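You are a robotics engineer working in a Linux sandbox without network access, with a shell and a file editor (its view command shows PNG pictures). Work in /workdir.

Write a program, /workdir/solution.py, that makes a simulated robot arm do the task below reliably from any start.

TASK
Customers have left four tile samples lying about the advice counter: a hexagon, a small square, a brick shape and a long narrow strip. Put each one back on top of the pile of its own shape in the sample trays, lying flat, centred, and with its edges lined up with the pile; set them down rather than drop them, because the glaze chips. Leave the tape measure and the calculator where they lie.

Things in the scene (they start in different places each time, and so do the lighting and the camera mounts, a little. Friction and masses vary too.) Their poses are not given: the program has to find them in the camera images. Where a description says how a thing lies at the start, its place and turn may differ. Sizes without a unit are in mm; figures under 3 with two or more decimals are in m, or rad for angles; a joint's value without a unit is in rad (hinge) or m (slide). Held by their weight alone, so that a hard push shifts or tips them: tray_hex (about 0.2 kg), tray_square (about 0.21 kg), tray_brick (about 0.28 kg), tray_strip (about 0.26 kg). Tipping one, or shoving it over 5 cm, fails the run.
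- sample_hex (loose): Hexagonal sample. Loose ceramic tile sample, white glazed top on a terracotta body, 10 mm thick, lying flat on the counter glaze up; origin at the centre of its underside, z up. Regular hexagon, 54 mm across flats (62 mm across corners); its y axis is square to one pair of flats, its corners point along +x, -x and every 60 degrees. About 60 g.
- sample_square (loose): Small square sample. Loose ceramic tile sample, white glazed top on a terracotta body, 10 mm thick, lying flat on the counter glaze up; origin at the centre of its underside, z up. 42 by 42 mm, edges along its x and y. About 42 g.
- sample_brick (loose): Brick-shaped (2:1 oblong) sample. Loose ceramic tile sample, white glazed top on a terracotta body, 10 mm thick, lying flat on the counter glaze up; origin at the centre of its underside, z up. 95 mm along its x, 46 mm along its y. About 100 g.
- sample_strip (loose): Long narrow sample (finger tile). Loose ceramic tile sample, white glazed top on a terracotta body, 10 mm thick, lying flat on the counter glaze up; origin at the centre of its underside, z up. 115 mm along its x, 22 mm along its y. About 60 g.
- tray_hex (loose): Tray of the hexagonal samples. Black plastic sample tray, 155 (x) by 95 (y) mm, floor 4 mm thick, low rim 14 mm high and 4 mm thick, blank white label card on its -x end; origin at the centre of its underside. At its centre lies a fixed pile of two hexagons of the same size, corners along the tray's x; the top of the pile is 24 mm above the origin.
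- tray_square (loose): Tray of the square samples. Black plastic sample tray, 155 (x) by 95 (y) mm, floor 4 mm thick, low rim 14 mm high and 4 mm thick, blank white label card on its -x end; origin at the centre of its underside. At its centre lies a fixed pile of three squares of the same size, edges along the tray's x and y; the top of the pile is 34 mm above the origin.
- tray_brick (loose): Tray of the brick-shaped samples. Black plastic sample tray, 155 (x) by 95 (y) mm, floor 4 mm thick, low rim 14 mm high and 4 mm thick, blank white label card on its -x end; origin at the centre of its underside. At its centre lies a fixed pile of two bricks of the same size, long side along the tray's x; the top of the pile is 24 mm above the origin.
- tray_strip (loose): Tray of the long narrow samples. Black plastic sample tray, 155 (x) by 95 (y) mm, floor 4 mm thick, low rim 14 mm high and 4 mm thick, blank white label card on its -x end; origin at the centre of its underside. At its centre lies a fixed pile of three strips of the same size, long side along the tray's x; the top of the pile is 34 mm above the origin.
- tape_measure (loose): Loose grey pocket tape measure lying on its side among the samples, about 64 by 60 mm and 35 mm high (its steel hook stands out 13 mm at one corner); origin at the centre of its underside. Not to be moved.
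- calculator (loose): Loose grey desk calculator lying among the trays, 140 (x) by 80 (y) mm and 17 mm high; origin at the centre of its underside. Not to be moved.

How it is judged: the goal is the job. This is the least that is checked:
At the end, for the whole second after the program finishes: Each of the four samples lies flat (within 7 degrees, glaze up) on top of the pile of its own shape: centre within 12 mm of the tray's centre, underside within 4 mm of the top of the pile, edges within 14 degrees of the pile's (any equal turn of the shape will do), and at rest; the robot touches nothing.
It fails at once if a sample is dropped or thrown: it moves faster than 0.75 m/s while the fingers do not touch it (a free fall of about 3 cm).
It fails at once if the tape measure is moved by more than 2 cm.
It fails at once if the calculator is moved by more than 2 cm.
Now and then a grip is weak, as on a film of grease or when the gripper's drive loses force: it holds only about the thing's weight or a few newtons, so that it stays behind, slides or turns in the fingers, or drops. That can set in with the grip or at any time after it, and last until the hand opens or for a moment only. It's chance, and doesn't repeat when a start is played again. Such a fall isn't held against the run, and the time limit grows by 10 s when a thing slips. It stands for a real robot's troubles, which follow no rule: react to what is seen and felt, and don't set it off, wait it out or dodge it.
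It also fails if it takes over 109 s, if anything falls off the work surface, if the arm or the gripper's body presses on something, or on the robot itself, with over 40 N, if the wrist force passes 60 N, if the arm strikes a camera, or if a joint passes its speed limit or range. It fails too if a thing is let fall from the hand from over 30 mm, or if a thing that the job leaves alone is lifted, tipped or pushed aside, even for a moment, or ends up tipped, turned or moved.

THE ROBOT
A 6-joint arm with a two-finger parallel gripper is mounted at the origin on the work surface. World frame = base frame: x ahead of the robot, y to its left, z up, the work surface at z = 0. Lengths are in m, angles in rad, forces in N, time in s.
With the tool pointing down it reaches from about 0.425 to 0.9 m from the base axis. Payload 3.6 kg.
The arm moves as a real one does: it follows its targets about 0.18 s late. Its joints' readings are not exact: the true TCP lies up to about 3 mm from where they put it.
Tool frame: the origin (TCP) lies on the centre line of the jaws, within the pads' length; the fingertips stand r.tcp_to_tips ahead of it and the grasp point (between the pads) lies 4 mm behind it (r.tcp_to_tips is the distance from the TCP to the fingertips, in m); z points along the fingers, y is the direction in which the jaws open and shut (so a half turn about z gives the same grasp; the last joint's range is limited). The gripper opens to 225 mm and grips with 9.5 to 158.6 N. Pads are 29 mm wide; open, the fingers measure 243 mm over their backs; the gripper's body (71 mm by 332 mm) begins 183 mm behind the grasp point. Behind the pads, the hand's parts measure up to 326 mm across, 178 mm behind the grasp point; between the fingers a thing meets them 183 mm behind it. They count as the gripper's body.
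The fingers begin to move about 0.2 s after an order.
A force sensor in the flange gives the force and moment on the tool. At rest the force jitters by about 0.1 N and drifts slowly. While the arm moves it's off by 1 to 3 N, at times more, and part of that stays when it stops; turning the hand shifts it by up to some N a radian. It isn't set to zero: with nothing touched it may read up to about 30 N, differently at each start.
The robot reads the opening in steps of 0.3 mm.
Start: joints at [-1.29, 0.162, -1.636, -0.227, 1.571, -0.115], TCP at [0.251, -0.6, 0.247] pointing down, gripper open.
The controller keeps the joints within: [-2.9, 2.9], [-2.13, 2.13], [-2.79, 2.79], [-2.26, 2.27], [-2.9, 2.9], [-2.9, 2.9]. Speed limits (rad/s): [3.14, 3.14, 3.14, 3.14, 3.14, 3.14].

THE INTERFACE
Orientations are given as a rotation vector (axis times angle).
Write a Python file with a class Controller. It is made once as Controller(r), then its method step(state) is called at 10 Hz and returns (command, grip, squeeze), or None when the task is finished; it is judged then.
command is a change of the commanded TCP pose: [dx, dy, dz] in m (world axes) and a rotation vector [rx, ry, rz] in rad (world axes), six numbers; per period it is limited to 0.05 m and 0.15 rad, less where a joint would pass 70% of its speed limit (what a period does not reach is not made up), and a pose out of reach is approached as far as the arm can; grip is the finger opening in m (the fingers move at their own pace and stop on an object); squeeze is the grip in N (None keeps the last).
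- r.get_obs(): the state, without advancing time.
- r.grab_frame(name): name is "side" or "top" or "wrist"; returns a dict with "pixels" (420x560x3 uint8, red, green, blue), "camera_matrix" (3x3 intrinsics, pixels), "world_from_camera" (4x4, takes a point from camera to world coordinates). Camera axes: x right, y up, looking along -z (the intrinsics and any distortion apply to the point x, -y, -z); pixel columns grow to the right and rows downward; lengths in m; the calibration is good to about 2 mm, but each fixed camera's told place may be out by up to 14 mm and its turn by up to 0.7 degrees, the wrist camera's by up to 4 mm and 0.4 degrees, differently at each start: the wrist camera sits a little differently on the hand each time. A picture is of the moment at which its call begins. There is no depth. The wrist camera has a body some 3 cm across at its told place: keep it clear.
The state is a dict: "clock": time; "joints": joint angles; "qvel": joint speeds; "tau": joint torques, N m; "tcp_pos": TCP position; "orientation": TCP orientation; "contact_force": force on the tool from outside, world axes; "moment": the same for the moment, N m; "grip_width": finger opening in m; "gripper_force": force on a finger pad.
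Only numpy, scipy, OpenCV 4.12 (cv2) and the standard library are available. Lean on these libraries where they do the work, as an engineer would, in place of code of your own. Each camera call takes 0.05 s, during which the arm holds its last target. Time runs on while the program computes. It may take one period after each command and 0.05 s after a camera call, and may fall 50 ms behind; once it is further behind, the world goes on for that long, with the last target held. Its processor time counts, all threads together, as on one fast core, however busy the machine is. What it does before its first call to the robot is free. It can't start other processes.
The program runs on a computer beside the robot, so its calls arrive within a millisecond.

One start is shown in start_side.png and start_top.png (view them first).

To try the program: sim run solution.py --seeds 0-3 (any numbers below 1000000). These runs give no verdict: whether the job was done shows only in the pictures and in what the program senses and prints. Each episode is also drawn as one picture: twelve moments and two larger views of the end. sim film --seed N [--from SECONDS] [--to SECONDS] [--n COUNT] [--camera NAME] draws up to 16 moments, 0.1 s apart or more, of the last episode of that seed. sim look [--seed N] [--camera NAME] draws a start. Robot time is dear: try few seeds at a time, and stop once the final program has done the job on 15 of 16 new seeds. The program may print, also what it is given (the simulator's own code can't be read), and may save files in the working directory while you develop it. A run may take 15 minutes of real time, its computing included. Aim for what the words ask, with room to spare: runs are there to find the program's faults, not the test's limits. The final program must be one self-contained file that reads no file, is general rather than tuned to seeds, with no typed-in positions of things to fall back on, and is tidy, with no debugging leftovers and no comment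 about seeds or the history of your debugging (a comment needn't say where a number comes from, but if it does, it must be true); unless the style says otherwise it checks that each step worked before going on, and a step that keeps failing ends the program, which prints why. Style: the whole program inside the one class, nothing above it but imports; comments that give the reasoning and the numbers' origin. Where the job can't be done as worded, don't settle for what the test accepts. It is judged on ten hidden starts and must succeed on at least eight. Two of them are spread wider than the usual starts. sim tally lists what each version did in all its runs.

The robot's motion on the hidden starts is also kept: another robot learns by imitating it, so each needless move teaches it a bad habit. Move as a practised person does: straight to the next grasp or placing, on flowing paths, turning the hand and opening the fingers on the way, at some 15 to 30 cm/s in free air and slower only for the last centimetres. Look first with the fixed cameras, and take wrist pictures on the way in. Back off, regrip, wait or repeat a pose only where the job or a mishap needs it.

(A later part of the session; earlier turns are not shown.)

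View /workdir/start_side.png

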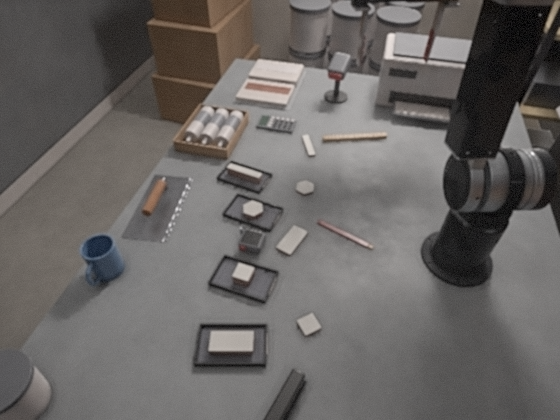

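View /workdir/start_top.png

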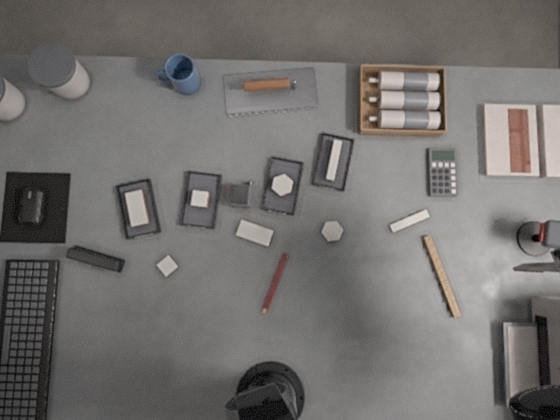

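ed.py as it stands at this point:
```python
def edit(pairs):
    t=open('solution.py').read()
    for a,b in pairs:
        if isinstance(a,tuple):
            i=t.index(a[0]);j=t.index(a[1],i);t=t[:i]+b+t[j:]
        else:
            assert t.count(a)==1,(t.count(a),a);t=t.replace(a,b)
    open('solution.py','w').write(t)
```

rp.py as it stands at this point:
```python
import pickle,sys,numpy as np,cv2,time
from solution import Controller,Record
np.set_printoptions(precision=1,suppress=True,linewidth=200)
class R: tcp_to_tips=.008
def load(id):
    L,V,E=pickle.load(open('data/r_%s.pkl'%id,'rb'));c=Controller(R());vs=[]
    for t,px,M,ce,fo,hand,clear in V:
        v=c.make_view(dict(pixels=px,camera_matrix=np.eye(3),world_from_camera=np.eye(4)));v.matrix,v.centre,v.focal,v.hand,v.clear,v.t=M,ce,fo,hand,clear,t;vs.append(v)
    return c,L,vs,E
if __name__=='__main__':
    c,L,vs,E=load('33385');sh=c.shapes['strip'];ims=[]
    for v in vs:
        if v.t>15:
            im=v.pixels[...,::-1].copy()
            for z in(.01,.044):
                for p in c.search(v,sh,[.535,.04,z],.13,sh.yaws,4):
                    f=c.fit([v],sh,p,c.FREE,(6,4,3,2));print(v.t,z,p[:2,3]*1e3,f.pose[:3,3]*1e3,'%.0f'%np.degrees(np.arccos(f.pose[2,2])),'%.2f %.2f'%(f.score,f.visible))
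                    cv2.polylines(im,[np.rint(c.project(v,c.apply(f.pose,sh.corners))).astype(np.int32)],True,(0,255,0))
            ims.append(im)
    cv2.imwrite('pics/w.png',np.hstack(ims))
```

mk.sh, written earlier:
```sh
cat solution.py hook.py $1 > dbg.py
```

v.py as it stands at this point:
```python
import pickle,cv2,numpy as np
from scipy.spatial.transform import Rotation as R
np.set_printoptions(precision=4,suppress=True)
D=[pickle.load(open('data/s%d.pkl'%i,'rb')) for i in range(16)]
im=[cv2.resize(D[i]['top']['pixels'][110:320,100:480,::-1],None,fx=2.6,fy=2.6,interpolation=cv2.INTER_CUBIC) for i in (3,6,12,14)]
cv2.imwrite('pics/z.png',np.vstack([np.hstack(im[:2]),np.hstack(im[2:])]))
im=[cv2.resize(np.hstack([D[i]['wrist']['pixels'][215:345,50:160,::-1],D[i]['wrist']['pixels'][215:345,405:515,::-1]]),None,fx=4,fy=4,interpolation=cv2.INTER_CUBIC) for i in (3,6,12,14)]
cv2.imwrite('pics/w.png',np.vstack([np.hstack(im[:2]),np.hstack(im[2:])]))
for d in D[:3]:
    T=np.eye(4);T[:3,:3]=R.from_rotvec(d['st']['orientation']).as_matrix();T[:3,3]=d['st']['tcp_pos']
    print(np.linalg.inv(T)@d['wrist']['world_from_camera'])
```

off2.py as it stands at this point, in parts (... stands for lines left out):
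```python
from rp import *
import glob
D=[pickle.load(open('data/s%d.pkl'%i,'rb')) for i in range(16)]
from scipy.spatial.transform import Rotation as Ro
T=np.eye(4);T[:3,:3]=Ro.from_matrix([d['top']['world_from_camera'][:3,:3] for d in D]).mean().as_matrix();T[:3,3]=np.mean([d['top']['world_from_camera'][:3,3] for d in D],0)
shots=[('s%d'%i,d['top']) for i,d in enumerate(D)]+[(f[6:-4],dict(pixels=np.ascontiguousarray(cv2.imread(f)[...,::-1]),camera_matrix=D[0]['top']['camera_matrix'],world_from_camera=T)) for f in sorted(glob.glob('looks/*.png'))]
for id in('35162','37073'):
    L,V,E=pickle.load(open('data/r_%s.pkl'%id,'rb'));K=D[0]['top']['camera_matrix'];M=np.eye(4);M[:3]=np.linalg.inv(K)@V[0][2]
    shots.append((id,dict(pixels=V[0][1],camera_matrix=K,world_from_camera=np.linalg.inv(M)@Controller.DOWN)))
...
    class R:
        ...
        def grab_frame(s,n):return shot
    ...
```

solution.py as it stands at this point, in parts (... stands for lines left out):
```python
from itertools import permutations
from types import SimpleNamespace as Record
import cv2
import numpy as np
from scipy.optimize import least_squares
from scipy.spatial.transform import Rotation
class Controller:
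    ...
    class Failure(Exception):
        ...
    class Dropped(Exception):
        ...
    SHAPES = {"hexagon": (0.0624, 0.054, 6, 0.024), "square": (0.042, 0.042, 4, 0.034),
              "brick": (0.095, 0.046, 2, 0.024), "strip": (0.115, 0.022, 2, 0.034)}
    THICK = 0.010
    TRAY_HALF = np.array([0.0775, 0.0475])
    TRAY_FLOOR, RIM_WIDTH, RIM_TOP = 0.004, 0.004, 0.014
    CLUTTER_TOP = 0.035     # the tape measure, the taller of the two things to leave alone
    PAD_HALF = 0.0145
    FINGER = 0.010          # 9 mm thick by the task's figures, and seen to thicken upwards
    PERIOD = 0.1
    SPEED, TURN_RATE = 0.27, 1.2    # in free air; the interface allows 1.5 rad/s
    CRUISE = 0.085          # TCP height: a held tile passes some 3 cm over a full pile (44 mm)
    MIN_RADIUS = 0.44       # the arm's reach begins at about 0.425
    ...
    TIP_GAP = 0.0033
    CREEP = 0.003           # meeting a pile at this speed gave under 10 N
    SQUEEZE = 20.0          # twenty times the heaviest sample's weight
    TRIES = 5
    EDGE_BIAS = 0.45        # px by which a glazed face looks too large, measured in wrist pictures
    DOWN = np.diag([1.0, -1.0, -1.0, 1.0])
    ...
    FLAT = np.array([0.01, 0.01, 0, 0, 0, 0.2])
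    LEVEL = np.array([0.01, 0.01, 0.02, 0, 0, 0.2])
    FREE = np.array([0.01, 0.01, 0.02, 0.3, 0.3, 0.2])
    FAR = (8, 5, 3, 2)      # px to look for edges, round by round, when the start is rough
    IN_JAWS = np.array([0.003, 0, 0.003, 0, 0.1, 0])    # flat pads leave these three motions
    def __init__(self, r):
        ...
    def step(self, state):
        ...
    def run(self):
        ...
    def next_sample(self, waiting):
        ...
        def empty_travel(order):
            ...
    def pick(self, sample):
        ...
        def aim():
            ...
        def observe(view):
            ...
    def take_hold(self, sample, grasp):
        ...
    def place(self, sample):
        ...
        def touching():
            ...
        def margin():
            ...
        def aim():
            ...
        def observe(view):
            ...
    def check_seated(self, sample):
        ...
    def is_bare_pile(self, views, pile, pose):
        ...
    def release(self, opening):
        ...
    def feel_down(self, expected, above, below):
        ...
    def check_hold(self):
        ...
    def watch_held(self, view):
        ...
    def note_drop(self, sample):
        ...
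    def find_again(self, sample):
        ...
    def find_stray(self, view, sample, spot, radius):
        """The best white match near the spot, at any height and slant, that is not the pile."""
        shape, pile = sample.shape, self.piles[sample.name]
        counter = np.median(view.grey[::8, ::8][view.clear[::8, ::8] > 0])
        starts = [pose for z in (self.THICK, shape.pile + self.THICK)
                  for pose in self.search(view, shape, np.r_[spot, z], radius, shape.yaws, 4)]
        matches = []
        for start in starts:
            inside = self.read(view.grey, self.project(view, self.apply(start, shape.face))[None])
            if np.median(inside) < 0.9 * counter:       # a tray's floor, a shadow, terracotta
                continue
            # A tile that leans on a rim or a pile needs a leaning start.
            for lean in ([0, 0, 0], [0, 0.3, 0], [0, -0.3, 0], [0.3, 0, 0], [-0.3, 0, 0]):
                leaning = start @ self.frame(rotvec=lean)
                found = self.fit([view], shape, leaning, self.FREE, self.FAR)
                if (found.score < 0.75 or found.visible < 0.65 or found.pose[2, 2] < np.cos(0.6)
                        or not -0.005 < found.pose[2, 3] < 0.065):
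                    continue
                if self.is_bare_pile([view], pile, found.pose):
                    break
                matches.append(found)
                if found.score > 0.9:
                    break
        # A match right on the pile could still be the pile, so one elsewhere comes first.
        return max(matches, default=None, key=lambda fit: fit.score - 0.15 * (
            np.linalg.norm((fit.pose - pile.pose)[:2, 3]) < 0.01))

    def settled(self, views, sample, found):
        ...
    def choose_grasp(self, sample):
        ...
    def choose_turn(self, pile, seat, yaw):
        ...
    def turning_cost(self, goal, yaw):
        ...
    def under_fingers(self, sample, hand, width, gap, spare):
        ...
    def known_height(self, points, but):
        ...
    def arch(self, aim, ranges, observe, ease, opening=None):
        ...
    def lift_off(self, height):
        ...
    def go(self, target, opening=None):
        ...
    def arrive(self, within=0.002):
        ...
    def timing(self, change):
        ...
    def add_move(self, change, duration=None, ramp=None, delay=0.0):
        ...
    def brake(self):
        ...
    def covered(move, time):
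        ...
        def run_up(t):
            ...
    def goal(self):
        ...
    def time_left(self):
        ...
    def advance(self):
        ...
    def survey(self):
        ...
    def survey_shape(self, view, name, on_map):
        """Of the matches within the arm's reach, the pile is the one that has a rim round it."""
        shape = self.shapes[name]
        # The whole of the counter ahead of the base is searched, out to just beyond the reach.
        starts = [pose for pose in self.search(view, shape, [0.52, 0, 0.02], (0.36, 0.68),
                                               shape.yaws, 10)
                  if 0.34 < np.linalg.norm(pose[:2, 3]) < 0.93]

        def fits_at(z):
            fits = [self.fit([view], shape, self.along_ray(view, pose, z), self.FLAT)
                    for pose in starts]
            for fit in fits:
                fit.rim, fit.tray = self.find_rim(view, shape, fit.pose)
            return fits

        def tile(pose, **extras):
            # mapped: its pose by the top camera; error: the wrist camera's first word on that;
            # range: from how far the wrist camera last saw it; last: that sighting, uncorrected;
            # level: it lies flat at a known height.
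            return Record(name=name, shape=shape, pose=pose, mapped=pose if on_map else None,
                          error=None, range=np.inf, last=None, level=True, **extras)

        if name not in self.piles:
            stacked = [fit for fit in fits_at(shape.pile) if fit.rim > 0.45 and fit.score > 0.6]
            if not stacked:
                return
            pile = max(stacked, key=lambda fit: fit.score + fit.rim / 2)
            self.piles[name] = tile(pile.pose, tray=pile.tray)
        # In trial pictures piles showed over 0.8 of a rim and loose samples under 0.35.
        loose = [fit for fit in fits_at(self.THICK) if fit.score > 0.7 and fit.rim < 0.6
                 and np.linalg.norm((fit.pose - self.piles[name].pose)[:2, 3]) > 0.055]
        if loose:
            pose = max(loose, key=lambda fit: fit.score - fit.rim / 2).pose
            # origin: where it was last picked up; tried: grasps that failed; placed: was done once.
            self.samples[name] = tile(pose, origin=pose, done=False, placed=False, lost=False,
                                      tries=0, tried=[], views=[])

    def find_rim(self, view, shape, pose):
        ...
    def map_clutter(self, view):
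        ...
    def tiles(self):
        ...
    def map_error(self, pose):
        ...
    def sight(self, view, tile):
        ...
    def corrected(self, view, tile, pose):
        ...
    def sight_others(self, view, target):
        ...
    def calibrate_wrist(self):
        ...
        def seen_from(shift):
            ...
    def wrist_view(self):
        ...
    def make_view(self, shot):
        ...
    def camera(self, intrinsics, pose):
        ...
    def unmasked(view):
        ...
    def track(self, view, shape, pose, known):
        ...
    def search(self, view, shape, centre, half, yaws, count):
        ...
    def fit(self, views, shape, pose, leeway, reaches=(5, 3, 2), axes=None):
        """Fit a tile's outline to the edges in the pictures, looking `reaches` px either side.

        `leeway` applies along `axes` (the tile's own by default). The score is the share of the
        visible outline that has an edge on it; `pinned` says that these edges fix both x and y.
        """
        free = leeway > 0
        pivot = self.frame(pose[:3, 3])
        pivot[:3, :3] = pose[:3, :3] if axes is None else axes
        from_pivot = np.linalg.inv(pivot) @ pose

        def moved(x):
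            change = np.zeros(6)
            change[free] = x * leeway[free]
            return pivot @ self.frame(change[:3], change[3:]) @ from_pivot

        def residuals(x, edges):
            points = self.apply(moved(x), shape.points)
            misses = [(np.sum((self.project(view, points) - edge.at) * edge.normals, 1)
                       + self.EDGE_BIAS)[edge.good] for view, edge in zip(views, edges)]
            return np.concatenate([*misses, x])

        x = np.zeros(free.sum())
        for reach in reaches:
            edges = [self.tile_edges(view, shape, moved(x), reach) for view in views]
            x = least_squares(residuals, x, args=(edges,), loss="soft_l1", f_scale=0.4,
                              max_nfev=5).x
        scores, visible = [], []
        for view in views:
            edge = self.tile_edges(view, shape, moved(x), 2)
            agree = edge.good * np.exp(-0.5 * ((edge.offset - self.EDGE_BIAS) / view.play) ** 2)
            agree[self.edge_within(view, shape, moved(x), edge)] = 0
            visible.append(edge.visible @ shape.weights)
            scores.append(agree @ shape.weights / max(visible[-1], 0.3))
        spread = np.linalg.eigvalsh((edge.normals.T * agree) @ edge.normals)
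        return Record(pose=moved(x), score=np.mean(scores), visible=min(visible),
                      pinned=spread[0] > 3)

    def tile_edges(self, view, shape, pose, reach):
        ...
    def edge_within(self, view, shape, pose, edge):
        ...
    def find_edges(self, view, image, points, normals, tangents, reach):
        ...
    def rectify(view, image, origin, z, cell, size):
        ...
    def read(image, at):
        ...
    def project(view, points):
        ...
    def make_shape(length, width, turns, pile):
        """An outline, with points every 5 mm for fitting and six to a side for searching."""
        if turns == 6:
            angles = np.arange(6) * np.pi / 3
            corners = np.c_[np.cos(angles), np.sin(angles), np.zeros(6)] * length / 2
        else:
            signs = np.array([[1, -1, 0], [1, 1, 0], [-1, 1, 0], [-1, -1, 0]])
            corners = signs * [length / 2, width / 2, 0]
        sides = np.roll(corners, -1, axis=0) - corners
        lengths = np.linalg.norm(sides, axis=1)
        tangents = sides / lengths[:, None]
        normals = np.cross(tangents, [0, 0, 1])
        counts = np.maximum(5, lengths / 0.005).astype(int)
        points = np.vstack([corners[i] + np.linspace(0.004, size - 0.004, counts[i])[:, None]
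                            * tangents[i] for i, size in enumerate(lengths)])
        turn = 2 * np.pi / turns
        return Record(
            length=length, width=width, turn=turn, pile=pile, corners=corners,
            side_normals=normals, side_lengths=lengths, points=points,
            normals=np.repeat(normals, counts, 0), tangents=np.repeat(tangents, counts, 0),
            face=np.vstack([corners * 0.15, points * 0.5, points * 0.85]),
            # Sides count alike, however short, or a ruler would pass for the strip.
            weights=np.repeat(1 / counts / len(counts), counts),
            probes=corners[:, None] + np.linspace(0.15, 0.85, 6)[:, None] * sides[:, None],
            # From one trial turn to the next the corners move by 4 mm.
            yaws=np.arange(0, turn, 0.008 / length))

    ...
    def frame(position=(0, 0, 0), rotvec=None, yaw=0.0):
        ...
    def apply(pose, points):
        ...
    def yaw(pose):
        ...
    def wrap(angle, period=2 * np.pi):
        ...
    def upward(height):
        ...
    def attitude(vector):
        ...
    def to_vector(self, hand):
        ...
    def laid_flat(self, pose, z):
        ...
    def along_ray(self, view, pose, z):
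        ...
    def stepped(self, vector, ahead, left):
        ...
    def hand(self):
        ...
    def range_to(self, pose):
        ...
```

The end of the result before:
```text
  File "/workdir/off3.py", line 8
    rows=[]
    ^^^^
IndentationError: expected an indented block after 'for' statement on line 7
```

```bash
cd /workdir && (sed -n 1,9p off2.py; sed -n '8,$p' off3.py) > off4.py && python3 off4.py
```

```text
0.84 true 0.94 ('s8', 'brick', (np.float64(0.19728719400485936), 'strip', False))
0.81 true 0.92 ('170', 'brick', (np.float64(0.31257558183602596), 'hexagon', False))
0.77 true 0.96 ('132', 'brick', (np.float64(0.3300150507311413), 'square', False))
0.76 true 0.96 ('110', 'brick', (np.float64(0.22237683014469722), 'square', False))
0.76 true 0.86 ('178', 'brick', (np.float64(0.24569595166569527), 'hexagon', False))
0.76 true 0.91 ('s7', 'strip', (np.float64(0.21560617346841715), 'brick', False))
0.76 true 0.87 ('113', 'square', (np.float64(0.024919850899228185), 'brick', True))
0.75 true 0.95 ('162', 'brick', (np.float64(0.0242073440408231), 'square', False))
0.74 true 0.82 ('153', 'square', (np.float64(0.02449138085812058), 'brick', True))
0.74 true 0.88 ('139', 'strip', (np.float64(0.16333544669422725), 'hexagon', False))
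0.74 true 0.83 ('167', 'brick', (np.float64(0.22255413106972255), 'square', False))
0.74 true 0.89 ('106', 'square', (np.float64(0.024724407479053207), 'brick', True))
0.74 true 0.98 ('108', 'strip', (np.float64(0.31298273527853493), 'hexagon', False))
0.74 true 0.85 ('130', 'square', (np.float64(0.024716955400391535), 'brick', True))
0.74 true 0.91 ('147', 'brick', (np.float64(0.23745627779611858), 'brick', False))
0.74 true 0.86 ('107', 'square', (np.float64(0.025205218167775385), 'brick', True))
0.73 true 0.98 ('150', 'strip', (np.float64(0.018582079402928057), 'brick', False))
0.73 true 0.87 ('151', 'brick', (np.float64(0.22559667108884243), 'square', False))
0.73 true 0.96 ('105', 'strip', (np.float64(0.21915981726856923), 'brick', False))
0.73 true 0.97 ('103', 'strip', (np.float64(0.15942127157540853), 'strip', False))
0.73 true 0.88 ('152', 'strip', (np.float64(0.21963095669564675), 'hexagon', False))
0.73 true 0.88 ('139', 'square', (np.float64(0.025192161092788063), 'brick', True))
0.73 true 0.83 ('175', 'brick', (np.float64(0.024533244142604087), 'strip', False))
0.73 true 0.87 ('175', 'square', (np.float64(0.024793445948792504), 'brick', True))
0.73 true 0.88 ('35162', 'brick', (np.float64(0.31394196154604964), 'strip', False))
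[np.float64(0.72), np.float64(0.76), np.float64(0.76), np.float64(0.78), np.float64(0.79), np.float64(0.79), np.float64(0.8), np.float64(0.8), np.float64(0.8), np.float64(0.8), np.float64(0.81), np.float64(0.81), np.float64(0.81), np.float64(0.82), np.float64(0.82), np.float64(0.82), np.float64(0.82), np.float64(0.82), np.float64(0.82), np.float64(0.83)]
0.02421404276108219
```

```bash
cd /workdir && (sed -n 1,9p off2.py; cat <<'EOF'
rows=[]
for id,shot in shots:
    class R:
        tcp_to_tips=.008
        def grab_frame(s,n):return shot
    c=Controller(R());c.state=D[0]['st'];c.command=c.to_vector(c.hand())
    list(c.survey());view=c.make_view(shot)
    for name,shape in c.shapes.items():
        st=[p for p in c.search(view,shape,[0.52,0,0.02],(0.36,0.68),shape.yaws,10) if .34<np.linalg.norm(p[:2,3])<.93]
        fits=[c.fit([view],shape,c.along_ray(view,p,.01),c.FLAT) for p in st]
        s=c.samples[name]
        for f in fits:
            f.rim=c.find_rim(view,shape,f.pose)[0]
            g=c.read(view.grey,c.project(view,c.apply(f.pose,shape.face))[None])[0]
            f.lo,f.med=np.percentile(g,10),np.median(g)
        tr=max((f for f in fits if np.linalg.norm((f.pose-s.pose)[:2,3])<.002),key=lambda f:f.score)
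        fa=[f for f in fits if np.linalg.norm((f.pose-s.pose)[:2,3])>.008 and np.linalg.norm((f.pose-c.piles[name].pose)[:2,3])>.055 and f.rim<.6]
        b=max(fa,key=lambda f:f.score-f.rim/2,default=None)
        if b is None: continue
        def crop(f):
            u=c.project(view,f.pose[:3,3][None])[0];M=np.array([[3,0,120-3*u[0]],[0,3,120-3*u[1]]])
            im=cv2.warpAffine(shot['pixels'][...,::-1].copy(),M,(240,240),flags=cv2.INTER_CUBIC)
            q=c.project(view,c.apply(f.pose,shape.corners))@M[:,:2].T+M[:,2]
            for x,y in q:cv2.circle(im,(int(x),int(y)),2,(0,0,255),-1)
            cv2.putText(im,'%s %.2f r%.2f %d/%d'%(id,f.score,f.rim,f.lo,f.med),(3,15),0,.5,(0,255,255));cv2.putText(im,'%.2f %.2f'%tuple(f.pose[:2,3]),(3,235),0,.5,(0,255,255));return im
        rows.append((tr.score-tr.rim/2-b.score+b.rim/2,id,name,np.vstack([crop(tr),crop(b)]),tr.lo/tr.med,b.lo/b.med,b.score))
rows.sort(key=lambda r:r[0])
print([(round(r[0],2),r[1],r[2]) for r in rows[:30]])
cv2.imwrite('pics/z.png',np.vstack([np.hstack([r[3] for r in rows[k*7:k*7+7]]) for k in range(2)]))
print(np.percentile([r[4] for r in rows],[0,1,5,50]))
EOF
) > off4.py && python3 off4.py
```

View /workdir/pics/z.png

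```text
[(np.float64(0.05), '153', 'brick'), (np.float64(0.07), '152', 'square'), (np.float64(0.08), '130', 'square'), (np.float64(0.08), '153', 'square'), (np.float64(0.08), 's11', 'square'), (np.float64(0.09), '177', 'square'), (np.float64(0.09), '175', 'brick'), (np.float64(0.1), '106', 'strip'), (np.float64(0.1), 's4', 'square'), (np.float64(0.11), '151', 'strip'), (np.float64(0.11), '176', 'square'), (np.float64(0.12), '113', 'square'), (np.float64(0.12), '127', 'strip'), (np.float64(0.12), '175', 'strip'), (np.float64(0.14), 's6', 'square'), (np.float64(0.14), 's7', 'square'), (np.float64(0.14), '175', 'square'), (np.float64(0.14), '131', 'square'), (np.float64(0.15), '162', 'brick'), (np.float64(0.15), '139', 'square'), (np.float64(0.15), '178', 'strip'), (np.float64(0.15), '153', 'strip'), (np.float64(0.15), '144', 'square'), (np.float64(0.15), '106', 'square'), (np.float64(0.15), '118', 'square'), (np.float64(0.16), '107', 'square'), (np.float64(0.16), '162', 'square'), (np.float64(0.16), '165', 'square'), (np.float64(0.16), '152', 'strip'), (np.float64(0.16), '111', 'square')]
[0.9 0.9 0.9 1. ]
```

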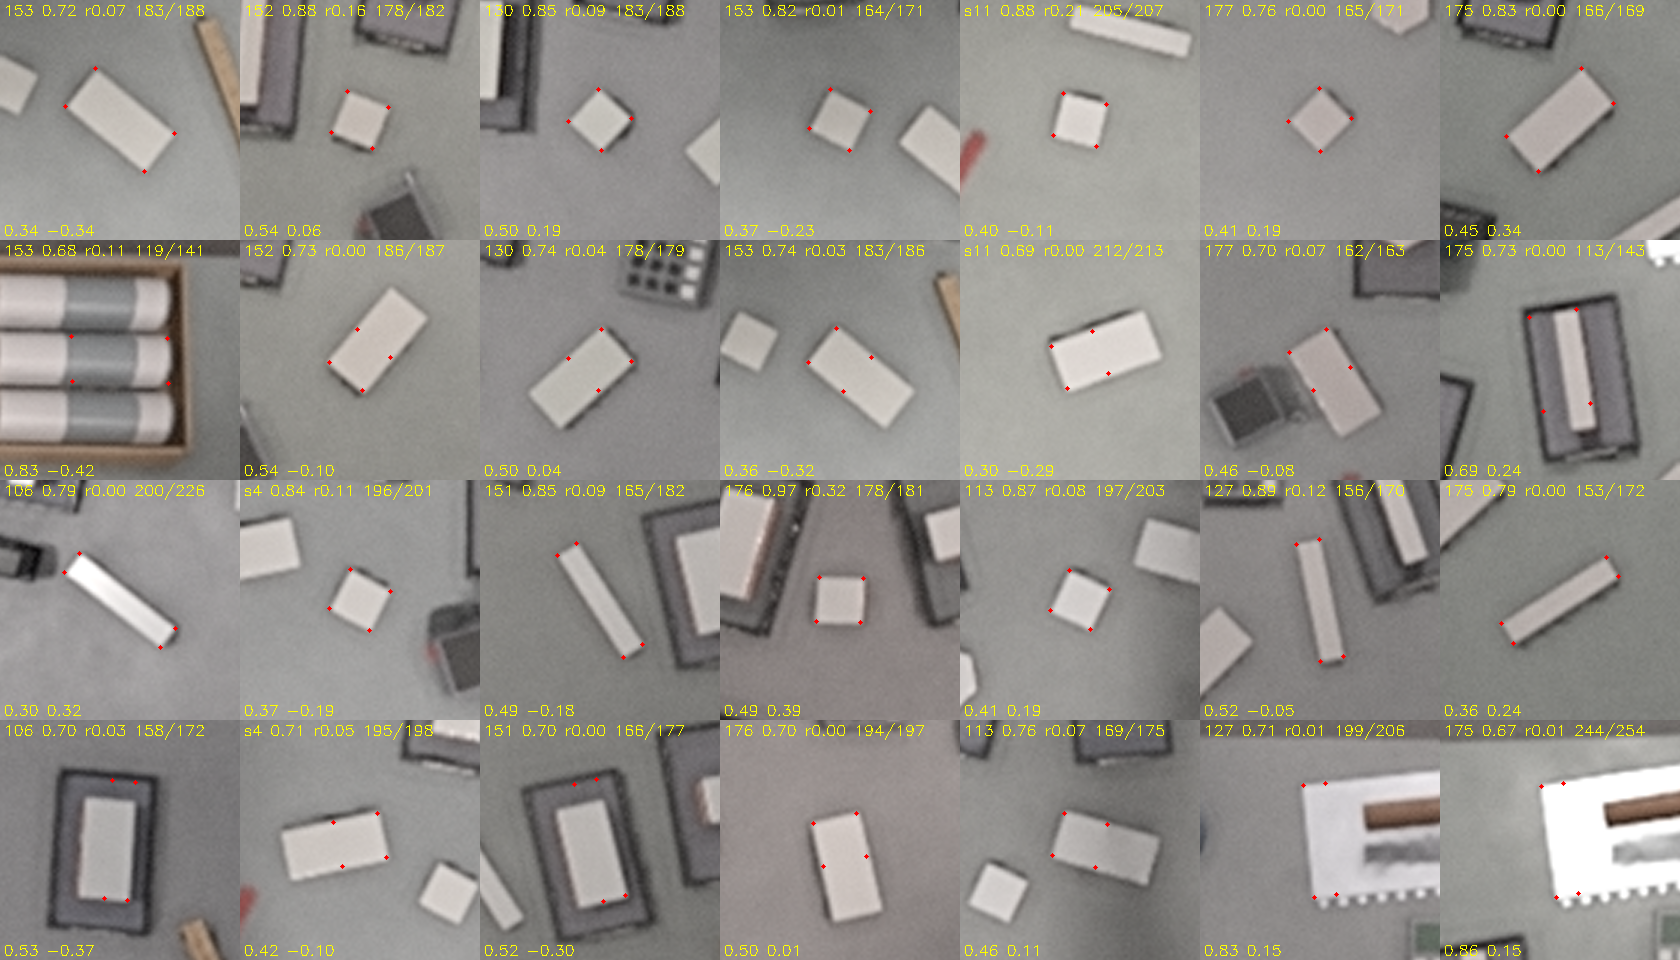

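```bash
cd /workdir && (sed -n 1,9p off2.py; cat <<'EOF'
out=[]
for id,shot in shots:
    class R:
        tcp_to_tips=.008
        def grab_frame(s,n):return shot
    c=Controller(R());c.state=D[0]['st'];c.command=c.to_vector(c.hand())
    list(c.survey());view=c.make_view(shot)
    for name,shape in c.shapes.items():
        st=[p for p in c.search(view,shape,[0.52,0,0.02],(0.36,0.68),shape.yaws,10) if .34<np.linalg.norm(p[:2,3])<.93]
        for kind,z,s in(('S',.01,c.samples[name]),('P',shape.pile,c.piles[name])):
          for k,p in enumerate(st):
            f=c.fit([view],shape,c.along_ray(view,p,z),c.FLAT)
            rim=c.find_rim(view,shape,f.pose)[0]
            if kind=='S' and (rim>.6 or np.linalg.norm((f.pose-c.piles[name].pose)[:2,3])<.055):continue
            if kind=='P' and rim<.45:continue
            e=c.tile_edges(view,shape,f.pose,2)
            ag=e.good*np.exp(-.5*((e.offset-.45)/view.play)**2);ag[c.edge_within(view,shape,f.pose,e)]=0
            m=shape.normals@shape.side_normals.T>.99
            w=(ag@m/m.sum(0)).min();wf=((e.fall/e.level)@m/m.sum(0)).min()
            g=c.read(view.grey,c.project(view,c.apply(f.pose,shape.face))[None])[0]
            d=np.linalg.norm((f.pose-s.pose)[:2,3])
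            if .002<d<.008:continue
            out.append((id,name,kind,d<.002,f.score,rim,w,wf,np.percentile(g,10)/np.percentile(g,90),k))
pickle.dump(out,open('data/cand.pkl','wb'))
EOF
) > off4.py && python3 off4.py && cat > off5.py <<'EOF'
import pickle,numpy as np,collections
o=pickle.load(open('data/cand.pkl','rb'))
np.set_printoptions(precision=2,suppress=True,linewidth=160)
for kind in 'SP':
    T=np.array([r[4:] for r in o if r[2]==kind and r[3] and r[4]>.6]);F=np.array([r[4:] for r in o if r[2]==kind and not r[3] and r[4]>.6])
    print(kind,len(T),len(F));print(np.percentile(T,[0,1,5,50,100],axis=0));print(np.percentile(F,[50,95,99,100],axis=0) if len(F) else '')
    sg=-1 if kind=='S' else 1
    for nm,fn in dict(base=lambda r:r[4]+sg*r[5]/2,w=lambda r:r[4]+sg*r[5]/2+r[6]/2,even=lambda r:r[4]+sg*r[5]/2+r[8],both=lambda r:r[4]+sg*r[5]/2+r[6]/2+r[8],nw=lambda r:(r[4]+r[6])/2,m=lambda r:(2*r[4]+r[6])/3*r[8]).items():
        G=collections.defaultdict(lambda:[-9,-9])
        for r in o:
            if r[2]==kind: G[r[:2]][int(r[3])]=max(G[r[:2]][int(r[3])],fn(r))
        v=np.array(list(G.values()));print(nm,np.sort(v[:,1]-v[:,0])[:8],'true min',np.sort(v[:,1])[:4],'false max',np.sort(v[:,0])[-4:])
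EOF
python3 off5.py
```

```text
S 395 716
[[0.72 0.   0.6  0.18 0.8  0.  ]
 [0.79 0.   0.67 0.2  0.84 0.  ]
 [0.82 0.   0.76 0.23 0.88 0.  ]
 [0.92 0.   0.89 0.28 0.97 1.  ]
 [0.99 0.32 0.99 0.37 0.99 9.  ]]
[[0.68 0.22 0.   0.01 0.85 5.  ]
 [0.73 0.52 0.41 0.2  0.98 8.  ]
 [0.75 0.59 0.51 0.24 0.98 9.  ]
 [0.84 0.59 0.75 0.3  0.98 9.  ]]
base [0.05 0.07 0.08 0.08 0.08 0.09 0.09 0.1 ] true min [0.68 0.7  0.74 0.75] false max [0.73 0.74 0.74 0.76]
w [0.22 0.26 0.31 0.33 0.38 0.39 0.42 0.43] true min [0.98 1.05 1.08 1.1 ] false max [0.92 0.95 0.98 1.14]
even [0.01 0.03 0.05 0.06 0.07 0.07 0.08 0.08] true min [1.59 1.62 1.66 1.67] false max [1.71 1.71 1.71 1.71]
both [0.36 0.37 0.42 0.44 0.46 0.47 0.48 0.48] true min [1.92 1.94 2.   2.02] false max [1.71 1.71 1.71 1.77]
nw [0.11 0.13 0.22 0.22 0.23 0.24 0.24 0.27] true min [0.66 0.72 0.73 0.73] false max [0.63 0.66 0.67 0.8 ]
m [0.18 0.22 0.25 0.26 0.27 0.29 0.29 0.3 ] true min [0.61 0.64 0.65 0.68] false max [0.48 0.48 0.49 0.54]
P 618 272
[[0.77 0.57 0.62 0.25 0.82 0.  ]
 [0.85 0.83 0.71 0.29 0.87 0.  ]
 [0.9  0.86 0.82 0.3  0.88 0.  ]
 [0.97 1.   0.95 0.36 0.96 1.  ]
 [0.99 1.   0.99 0.48 0.99 9.  ]]
[[0.67 0.49 0.   0.01 0.74 5.  ]
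 [0.71 0.65 0.35 0.16 0.97 8.  ]
 [0.73 0.69 0.57 0.24 0.97 9.  ]
 [0.77 0.76 0.64 0.27 0.98 9.  ]]
base [0.35 0.37 0.39 0.4  0.4  0.4  0.4  0.41] true min [1.28 1.31 1.35 1.35] false max [1.04 1.05 1.08 1.09]
w [0.58 0.6  0.64 0.7  0.72 0.72 0.74 0.74] true min [1.63 1.68 1.7  1.74] false max [1.21 1.26 1.34 1.37]
even [0.36 0.39 0.42 0.42 0.44 0.44 0.44 0.45] true min [2.19 2.21 2.22 2.26] false max [1.96 1.96 1.97 2.04]
both [0.83 0.83 0.85 0.86 0.86 0.87 0.9  0.9 ] true min [2.54 2.57 2.61 2.62] false max [1.97 1.97 2.04 2.05]
nw [0.28 0.29 0.35 0.35 0.35 0.35 0.39 0.39] true min [0.78 0.78 0.81 0.81] false max [0.62 0.63 0.67 0.68]
m [0.35 0.37 0.38 0.39 0.42 0.44 0.44 0.46] true min [0.71 0.73 0.73 0.75] false max [0.45 0.46 0.46 0.48]
```

```bash
cd /workdir && python3 - <<'EOF'
import pickle,numpy as np,collections
o=pickle.load(open('data/cand.pkl','rb'))
G=collections.defaultdict(lambda:99)
for r in o:
    if r[3]:G[r[:3]]=min(G[r[:3]],r[9])
print(np.bincount([v for k,v in G.items() if k[2]=='S']),np.bincount([v for k,v in G.items() if k[2]=='P']))
print([(k,v) for k,v in G.items() if v>4])
EOF
```

```text
[161 230   1] [231 160   1]
[]
```

```bash
cd /workdir && cat > e2.py <<'EOF'
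from ed import edit
edit([
('''                fit.rim, fit.tray = self.find_rim(view, shape, fit.pose)
            return fits
''','''                fit.rim, fit.tray = self.find_rim(view, shape, fit.pose)
                # Half a brick matches the square on three sides, and printed things have
                # outlines too, so the weakest side and an even glaze count as well. In trial
                # pictures tiles came to over 0.6 and everything else to under 0.55.
                dim, bright = np.percentile(self.face_greys(view, shape, fit.pose), [10, 90])
                fit.likeness = (2 * fit.score + fit.weakest) / 3 * dim / (bright + 1)
            return [fit for fit in fits if fit.likeness > 0.52]
'''),
('''if fit.rim > 0.45 and fit.score > 0.6]''','''if fit.rim > 0.45]'''),
('''key=lambda fit: fit.score + fit.rim / 2)''','''key=lambda fit: fit.likeness + fit.rim / 2)'''),
('''if fit.score > 0.7 and fit.rim < 0.6
''','''if fit.rim < 0.6
'''),
('''key=lambda fit: fit.score - fit.rim / 2).pose''','''key=lambda fit: fit.likeness - fit.rim / 4).pose'''),
('''            inside = self.read(view.grey, self.project(view, self.apply(start, shape.face))[None])
            if np.median(inside) < 0.9 * counter:       # a tray's floor, a shadow, terracotta
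                continue
''','''            if np.median(self.face_greys(view, shape, start)) < 0.9 * counter:
                continue        # a tray's floor, a shadow, terracotta
'''),
('''        visible outline that has an edge on it; `pinned` says that these edges fix both x and y.
''','''        visible outline that has an edge on it, and `weakest` that of its worst side; `pinned`
        says that these edges fix both x and y.
'''),
('''        return Record(pose=moved(x), score=np.mean(scores), visible=min(visible),
                      pinned=spread[0] > 3)
''','''        by_side = np.bincount(shape.sides, agree) / np.bincount(shape.sides)
        return Record(pose=moved(x), score=np.mean(scores), visible=min(visible),
                      weakest=by_side.min(), pinned=spread[0] > 3)

    def face_greys(self, view, shape, pose):
        return self.read(view.grey, self.project(view, self.apply(pose, shape.face))[None])
'''),
('''            side_normals=normals, side_lengths=lengths, points=points,
''','''            side_normals=normals, side_lengths=lengths,
            points=points, sides=np.repeat(np.arange(len(counts)), counts),
'''),
])
EOF
python3 e2.py; python3 -m pyflakes solution.py; awk 'length>100{print FILENAME": "FNR}' solution.py; python3 off2.py | tail -5
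cat > off6.py <<'EOF'
from rp import *
D=[pickle.load(open('data/s%d.pkl'%i,'rb')) for i in range(16)]
for i,d in enumerate(D):
    class R:
        tcp_to_tips=.008
        def grab_frame(s,n):return d[n]
    c=Controller(R());c.state=d['st'];c.command=c.to_vector(c.hand());list(c.survey())
    e=Controller(R());e.state=d['st'];v=e.make_view(d['side'])
    for n in e.shapes:e.survey_shape(v,n,False)
    print(i,[('%.0f'%(1e3*np.linalg.norm((B[n].pose-A[n].pose)[:2,3])) if n in B else '-') for A,B in((c.samples,e.samples),(c.piles,e.piles)) for n in e.shapes])
EOF
python3 off6.py
```

```text
177 square S 0.76 0.00
177 brick grasp 8.0 False 0.095 0.0
0 [ 0.     0.852  0.833  0.521  0.455 -0.457] [0.    0.994 1.    0.744 0.722 0.506]
1 [ 1.     0.715  0.     0.403  0.258 -0.401] [1.    0.992 0.319 0.626 0.581 0.397]
0.7751631799999927
0 ['24', '20', '15', '18', '28', '23', '26', '22']
1 ['20', '17', '19', '18', '18', '21', '17', '19']
2 ['14', '19', '18', '22', '14', '22', '10', '18']
3 ['3', '9', '1', '2', '3', '4', '9', '5']
4 ['9', '12', '10', '4', '13', '6', '15', '17']
5 ['8', '3', '3', '5', '10', '6', '8', '4']
6 ['10', '13', '10', '9', '10', '12', '8', '7']
7 ['12', '12', '12', '11', '13', '12', '13', '12']
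8 ['15', '14', '13', '14', '13', '13', '12', '14']
9 ['24', '28', '26', '29', '38', '40', '33', '32']
10 ['20', '22', '17', '22', '20', '23', '27', '16']
11 ['31', '31', '31', '32', '29', '33', '33', '33']
12 ['4', '12', '6', '2', '5', '1', '14', '8']
13 ['20', '22', '21', '21', '22', '21', '24', '23']
14 ['16', '17', '17', '16', '16', '16', '16', '17']
15 ['6', '12', '10', '11', '14', '8', '11', '14']
```

```bash
cd /workdir && sh mk.sh inj.py; sim run dbg.py --seeds 8-9 2>&1 | tail -60
```

```text
seed 8: ran (64.08 s, 1.28 s of it while the program computed)
  peaks (forces smoothed over 0.04 s; joint_speed as a share of its limit): {'wrist_N': 6.02, 'joint_speed': 0.61}
  printed:
    id 37499
    inject hexagon at hexagon h 0.02400000000000002 t 8.1
    The hexagon slipped out at 8.5 s.
     found hexagon level False z 27.7 tilt 18.3 views 2 t 10.4
     grasp cost 2.2 w 54 tight False
    The hexagon lies on its pile, 1.4 mm off centre and 0.4 degrees askew.
    inject square at square h 0.014 t 25.1
    The square slipped out at 25.5 s.
     found square level False z 16.6 tilt 18.2 views 2 t 27.4
     grasp cost 6.9 w 42 tight False
    A finger met something before it was beside the square.
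     found square level False z 16.0 tilt 17.4 views 2 t 32.0
     grasp cost 57.8 w 42 tight True
    The square lies on its pile, 0.3 mm off centre and 0.6 degrees askew.
    inject brick at brick h 0.02400000000000002 t 48.0
    The brick slipped out at 48.4 s.
     found brick level True z 10.0 tilt 0.0 views 1 t 49.3
     grasp cost 8.9 w 95 tight False
    The brick lies on its pile, 0.6 mm off centre and 0.1 degrees askew.
    The strip lies on its pile, 0.3 mm off centre and 0.3 degrees askew.
    All four samples are on their piles after 62.8 s.
    lag 4.2 twist 7.0 pairs 21
seed 9: ran (51.48 s, 1.73 s of it while the program computed)
  peaks (forces smoothed over 0.04 s; joint_speed as a share of its limit): {'wrist_N': 5.89, 'joint_speed': 0.4}
  printed:
    id 35865
    inject strip at brick h 0.02400000000000002 t 8.0
    The strip slipped out at 8.4 s.
     found strip level True z 24.0 tilt 0.0 views 1 t 9.4
     grasp cost 3.1 w 22 tight False
    The strip lies on its pile, 0.7 mm off centre and 0.3 degrees askew.
    inject hexagon at hexagon h 0.02400000000000002 t 22.5
    The hexagon slipped out at 22.9 s.
     found hexagon level True z 24.0 tilt 0.0 views 1 t 23.9
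     grasp cost 0.9 w 54 tight False
    The hexagon lies on its pile, 0.3 mm off centre and 0.4 degrees askew.
     found strip level True z 44.0 tilt 0.0 views 2 t 30.6
    The strip lies on its pile, 0.4 mm off centre and 0.1 degrees askew.
    inject brick at brick h 0.02400000000000002 t 35.3
    The brick slipped out at 35.7 s.
     found brick level True z 10.0 tilt 0.0 views 1 t 36.7
     grasp cost 9.4 w 95 tight False
    The brick lies on its pile, 0.7 mm off centre and 0.3 degrees askew.
    The square lies on its pile, 0.2 mm off centre and 0.0 degrees askew.
    All four samples are on their piles after 50.2 s.
    lag 2.9 twist 12.5 pairs 30
seed 8 drawn, picture: /workdir/pics/film_54_8.png
seed 9 drawn, picture: /workdir/pics/film_54_9.png
2 run
```

View /workdir/pics/film_54_8.png

View /workdir/pics/film_54_9.png

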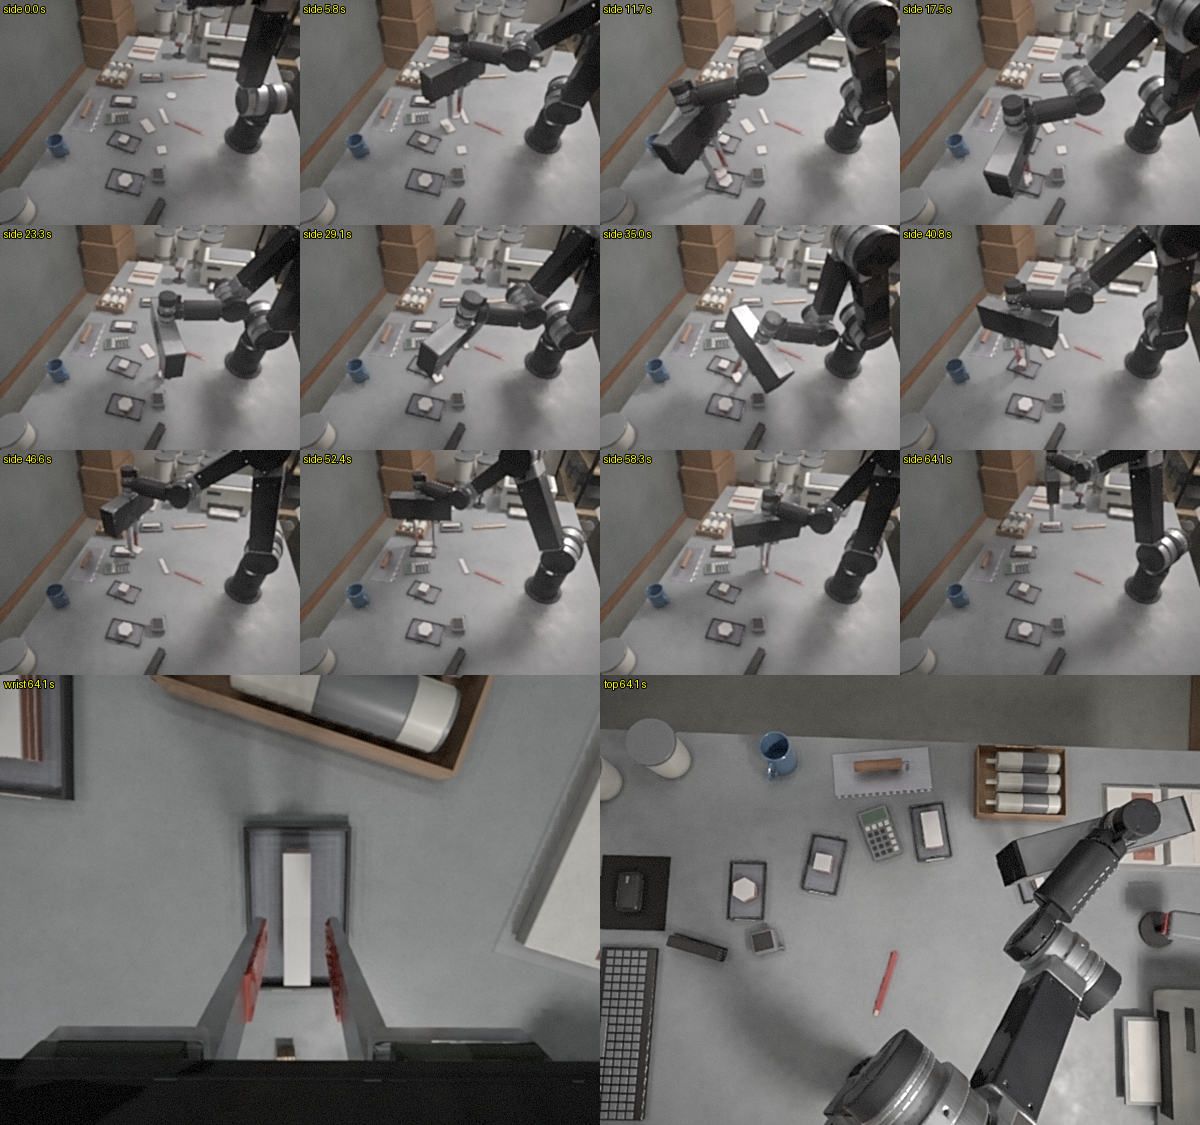

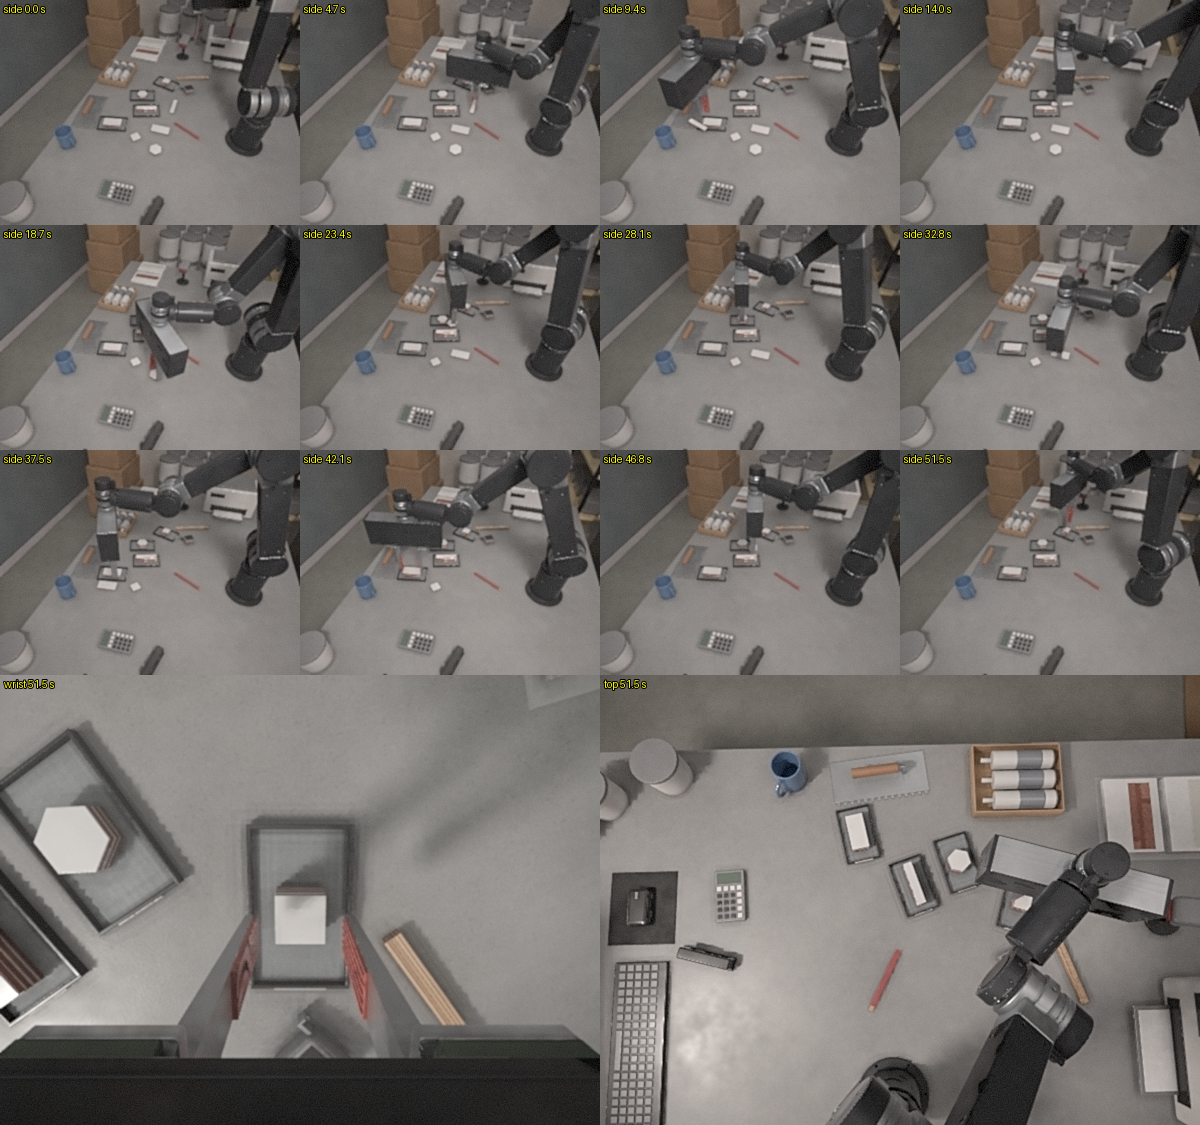

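```bash
cd /workdir && md5sum solution.py && sim run solution.py --seeds 200-203 2>&1 | tail -60
```

```text
3e2cf0895b232143c23324f77c667462  solution.py
seed 200: ran (30.62 s, 0.67 s of it while the program computed)
  peaks (forces smoothed over 0.04 s; joint_speed as a share of its limit): {'wrist_N': 6.24, 'joint_speed': 0.48}
  printed:
    The square lies on its pile, 0.4 mm off centre and 0.0 degrees askew.
    The brick lies on its pile, 0.5 mm off centre and 0.0 degrees askew.
    The hexagon lies on its pile, 0.1 mm off centre and 0.3 degrees askew.
    The strip lies on its pile, 0.4 mm off centre and 0.3 degrees askew.
    All four samples are on their piles after 29.3 s.
seed 201: ran (39.63 s, 0.68 s of it while the program computed)
  peaks (forces smoothed over 0.04 s; joint_speed as a share of its limit): {'wrist_N': 5.55, 'joint_speed': 0.31}
  printed:
    The square has shifted in the fingers.
    The square lies on its pile, 4.9 mm off centre and 5.2 degrees askew.
    The square lies on its pile, 0.2 mm off centre and 0.6 degrees askew.
    The strip lies on its pile, 0.4 mm off centre and 0.2 degrees askew.
    The hexagon lies on its pile, 0.3 mm off centre and 0.0 degrees askew.
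    The brick lies on its pile, 0.4 mm off centre and 0.0 degrees askew.
    All four samples are on their piles after 38.3 s.
seed 202: ran (33.49 s, 0.69 s of it while the program computed)
  peaks (forces smoothed over 0.04 s; joint_speed as a share of its limit): {'wrist_N': 5.71, 'joint_speed': 0.3}
  printed:
    The strip lies on its pile, 0.4 mm off centre and 0.4 degrees askew.
    The square lies on its pile, 0.4 mm off centre and 0.1 degrees askew.
    The hexagon lies on its pile, 0.9 mm off centre and 0.4 degrees askew.
    The brick lies on its pile, 0.1 mm off centre and 0.0 degrees askew.
    All four samples are on their piles after 32.2 s.
seed 203: ran (32.54 s, 0.69 s of it while the program computed)
  peaks (forces smoothed over 0.04 s; joint_speed as a share of its limit): {'wrist_N': 5.16, 'joint_speed': 0.37}
  printed:
    The square lies on its pile, 0.4 mm off centre and 0.2 degrees askew.
    The strip lies on its pile, 0.4 mm off centre and 0.2 degrees askew.
    The hexagon lies on its pile, 0.5 mm off centre and 0.2 degrees askew.
    The brick lies on its pile, 0.3 mm off centre and 0.0 degrees askew.
    All four samples are on their piles after 31.2 s.
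seed 200 drawn, picture: /workdir/pics/film_58_200.png
seed 201 drawn, picture: /workdir/pics/film_58_201.png
seed 202 drawn, picture: /workdir/pics/film_58_202.png
seed 203 drawn, picture: /workdir/pics/film_58_203.png
4 run
```

View /workdir/pics/film_58_201.png

```bash
cd /workdir && sim film --seed 201 --from 4.5 --to 12 --n 16 --camera wrist; sim look --help | head -20
```

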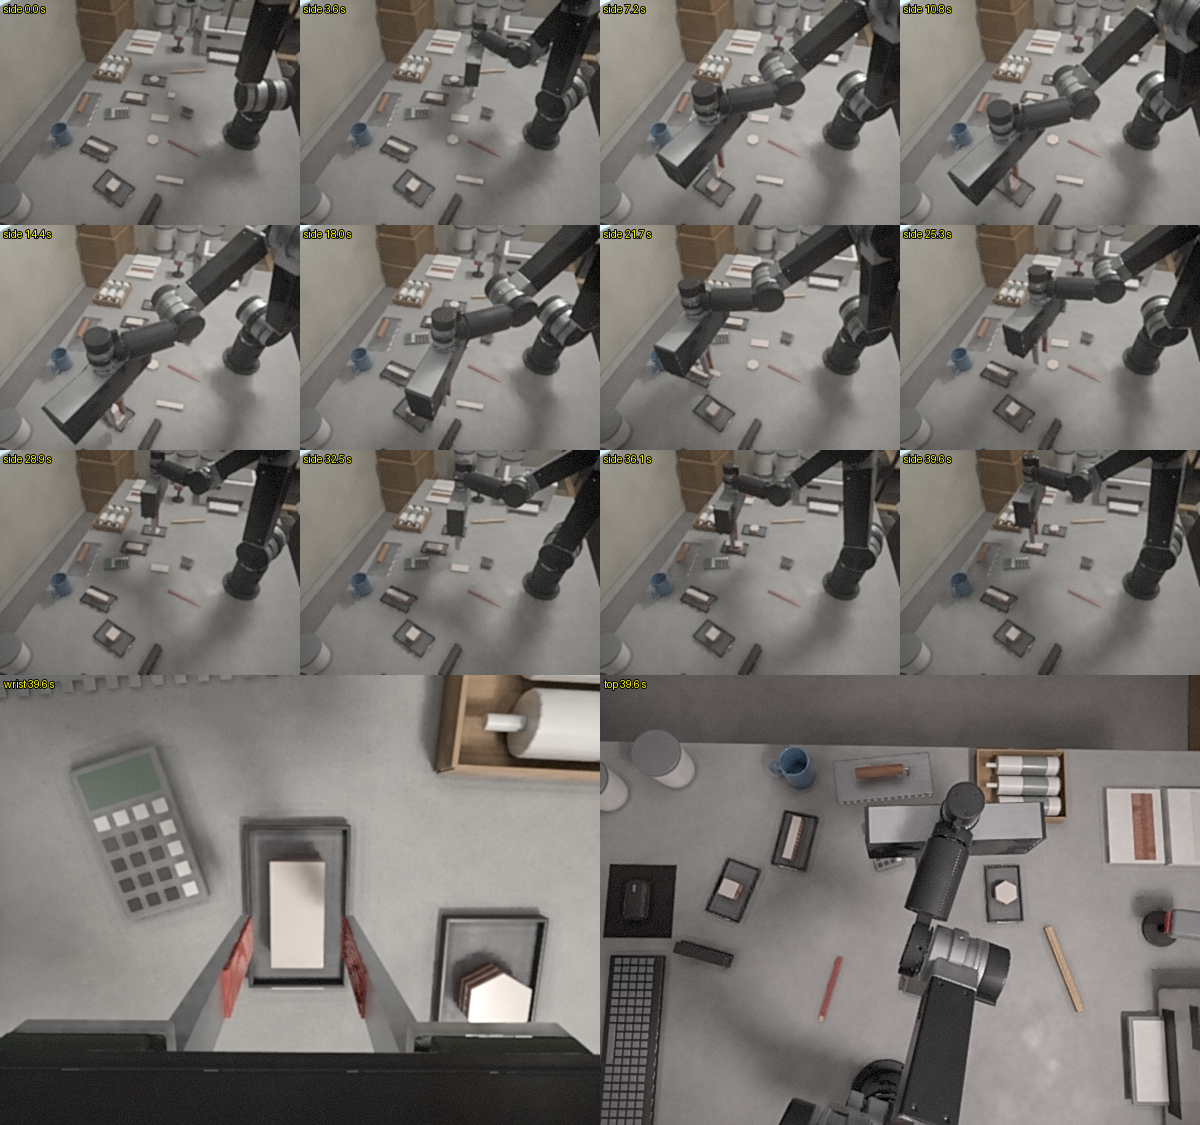

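```text
picture: /workdir/pics/part_3_201.png
usage: sim look [-h] [--seed SEED] [--camera CAMERA]

options:
  -h, --help       show this help message and exit
  --seed SEED
  --camera CAMERA
```

View /workdir/pics/part_3_201.png

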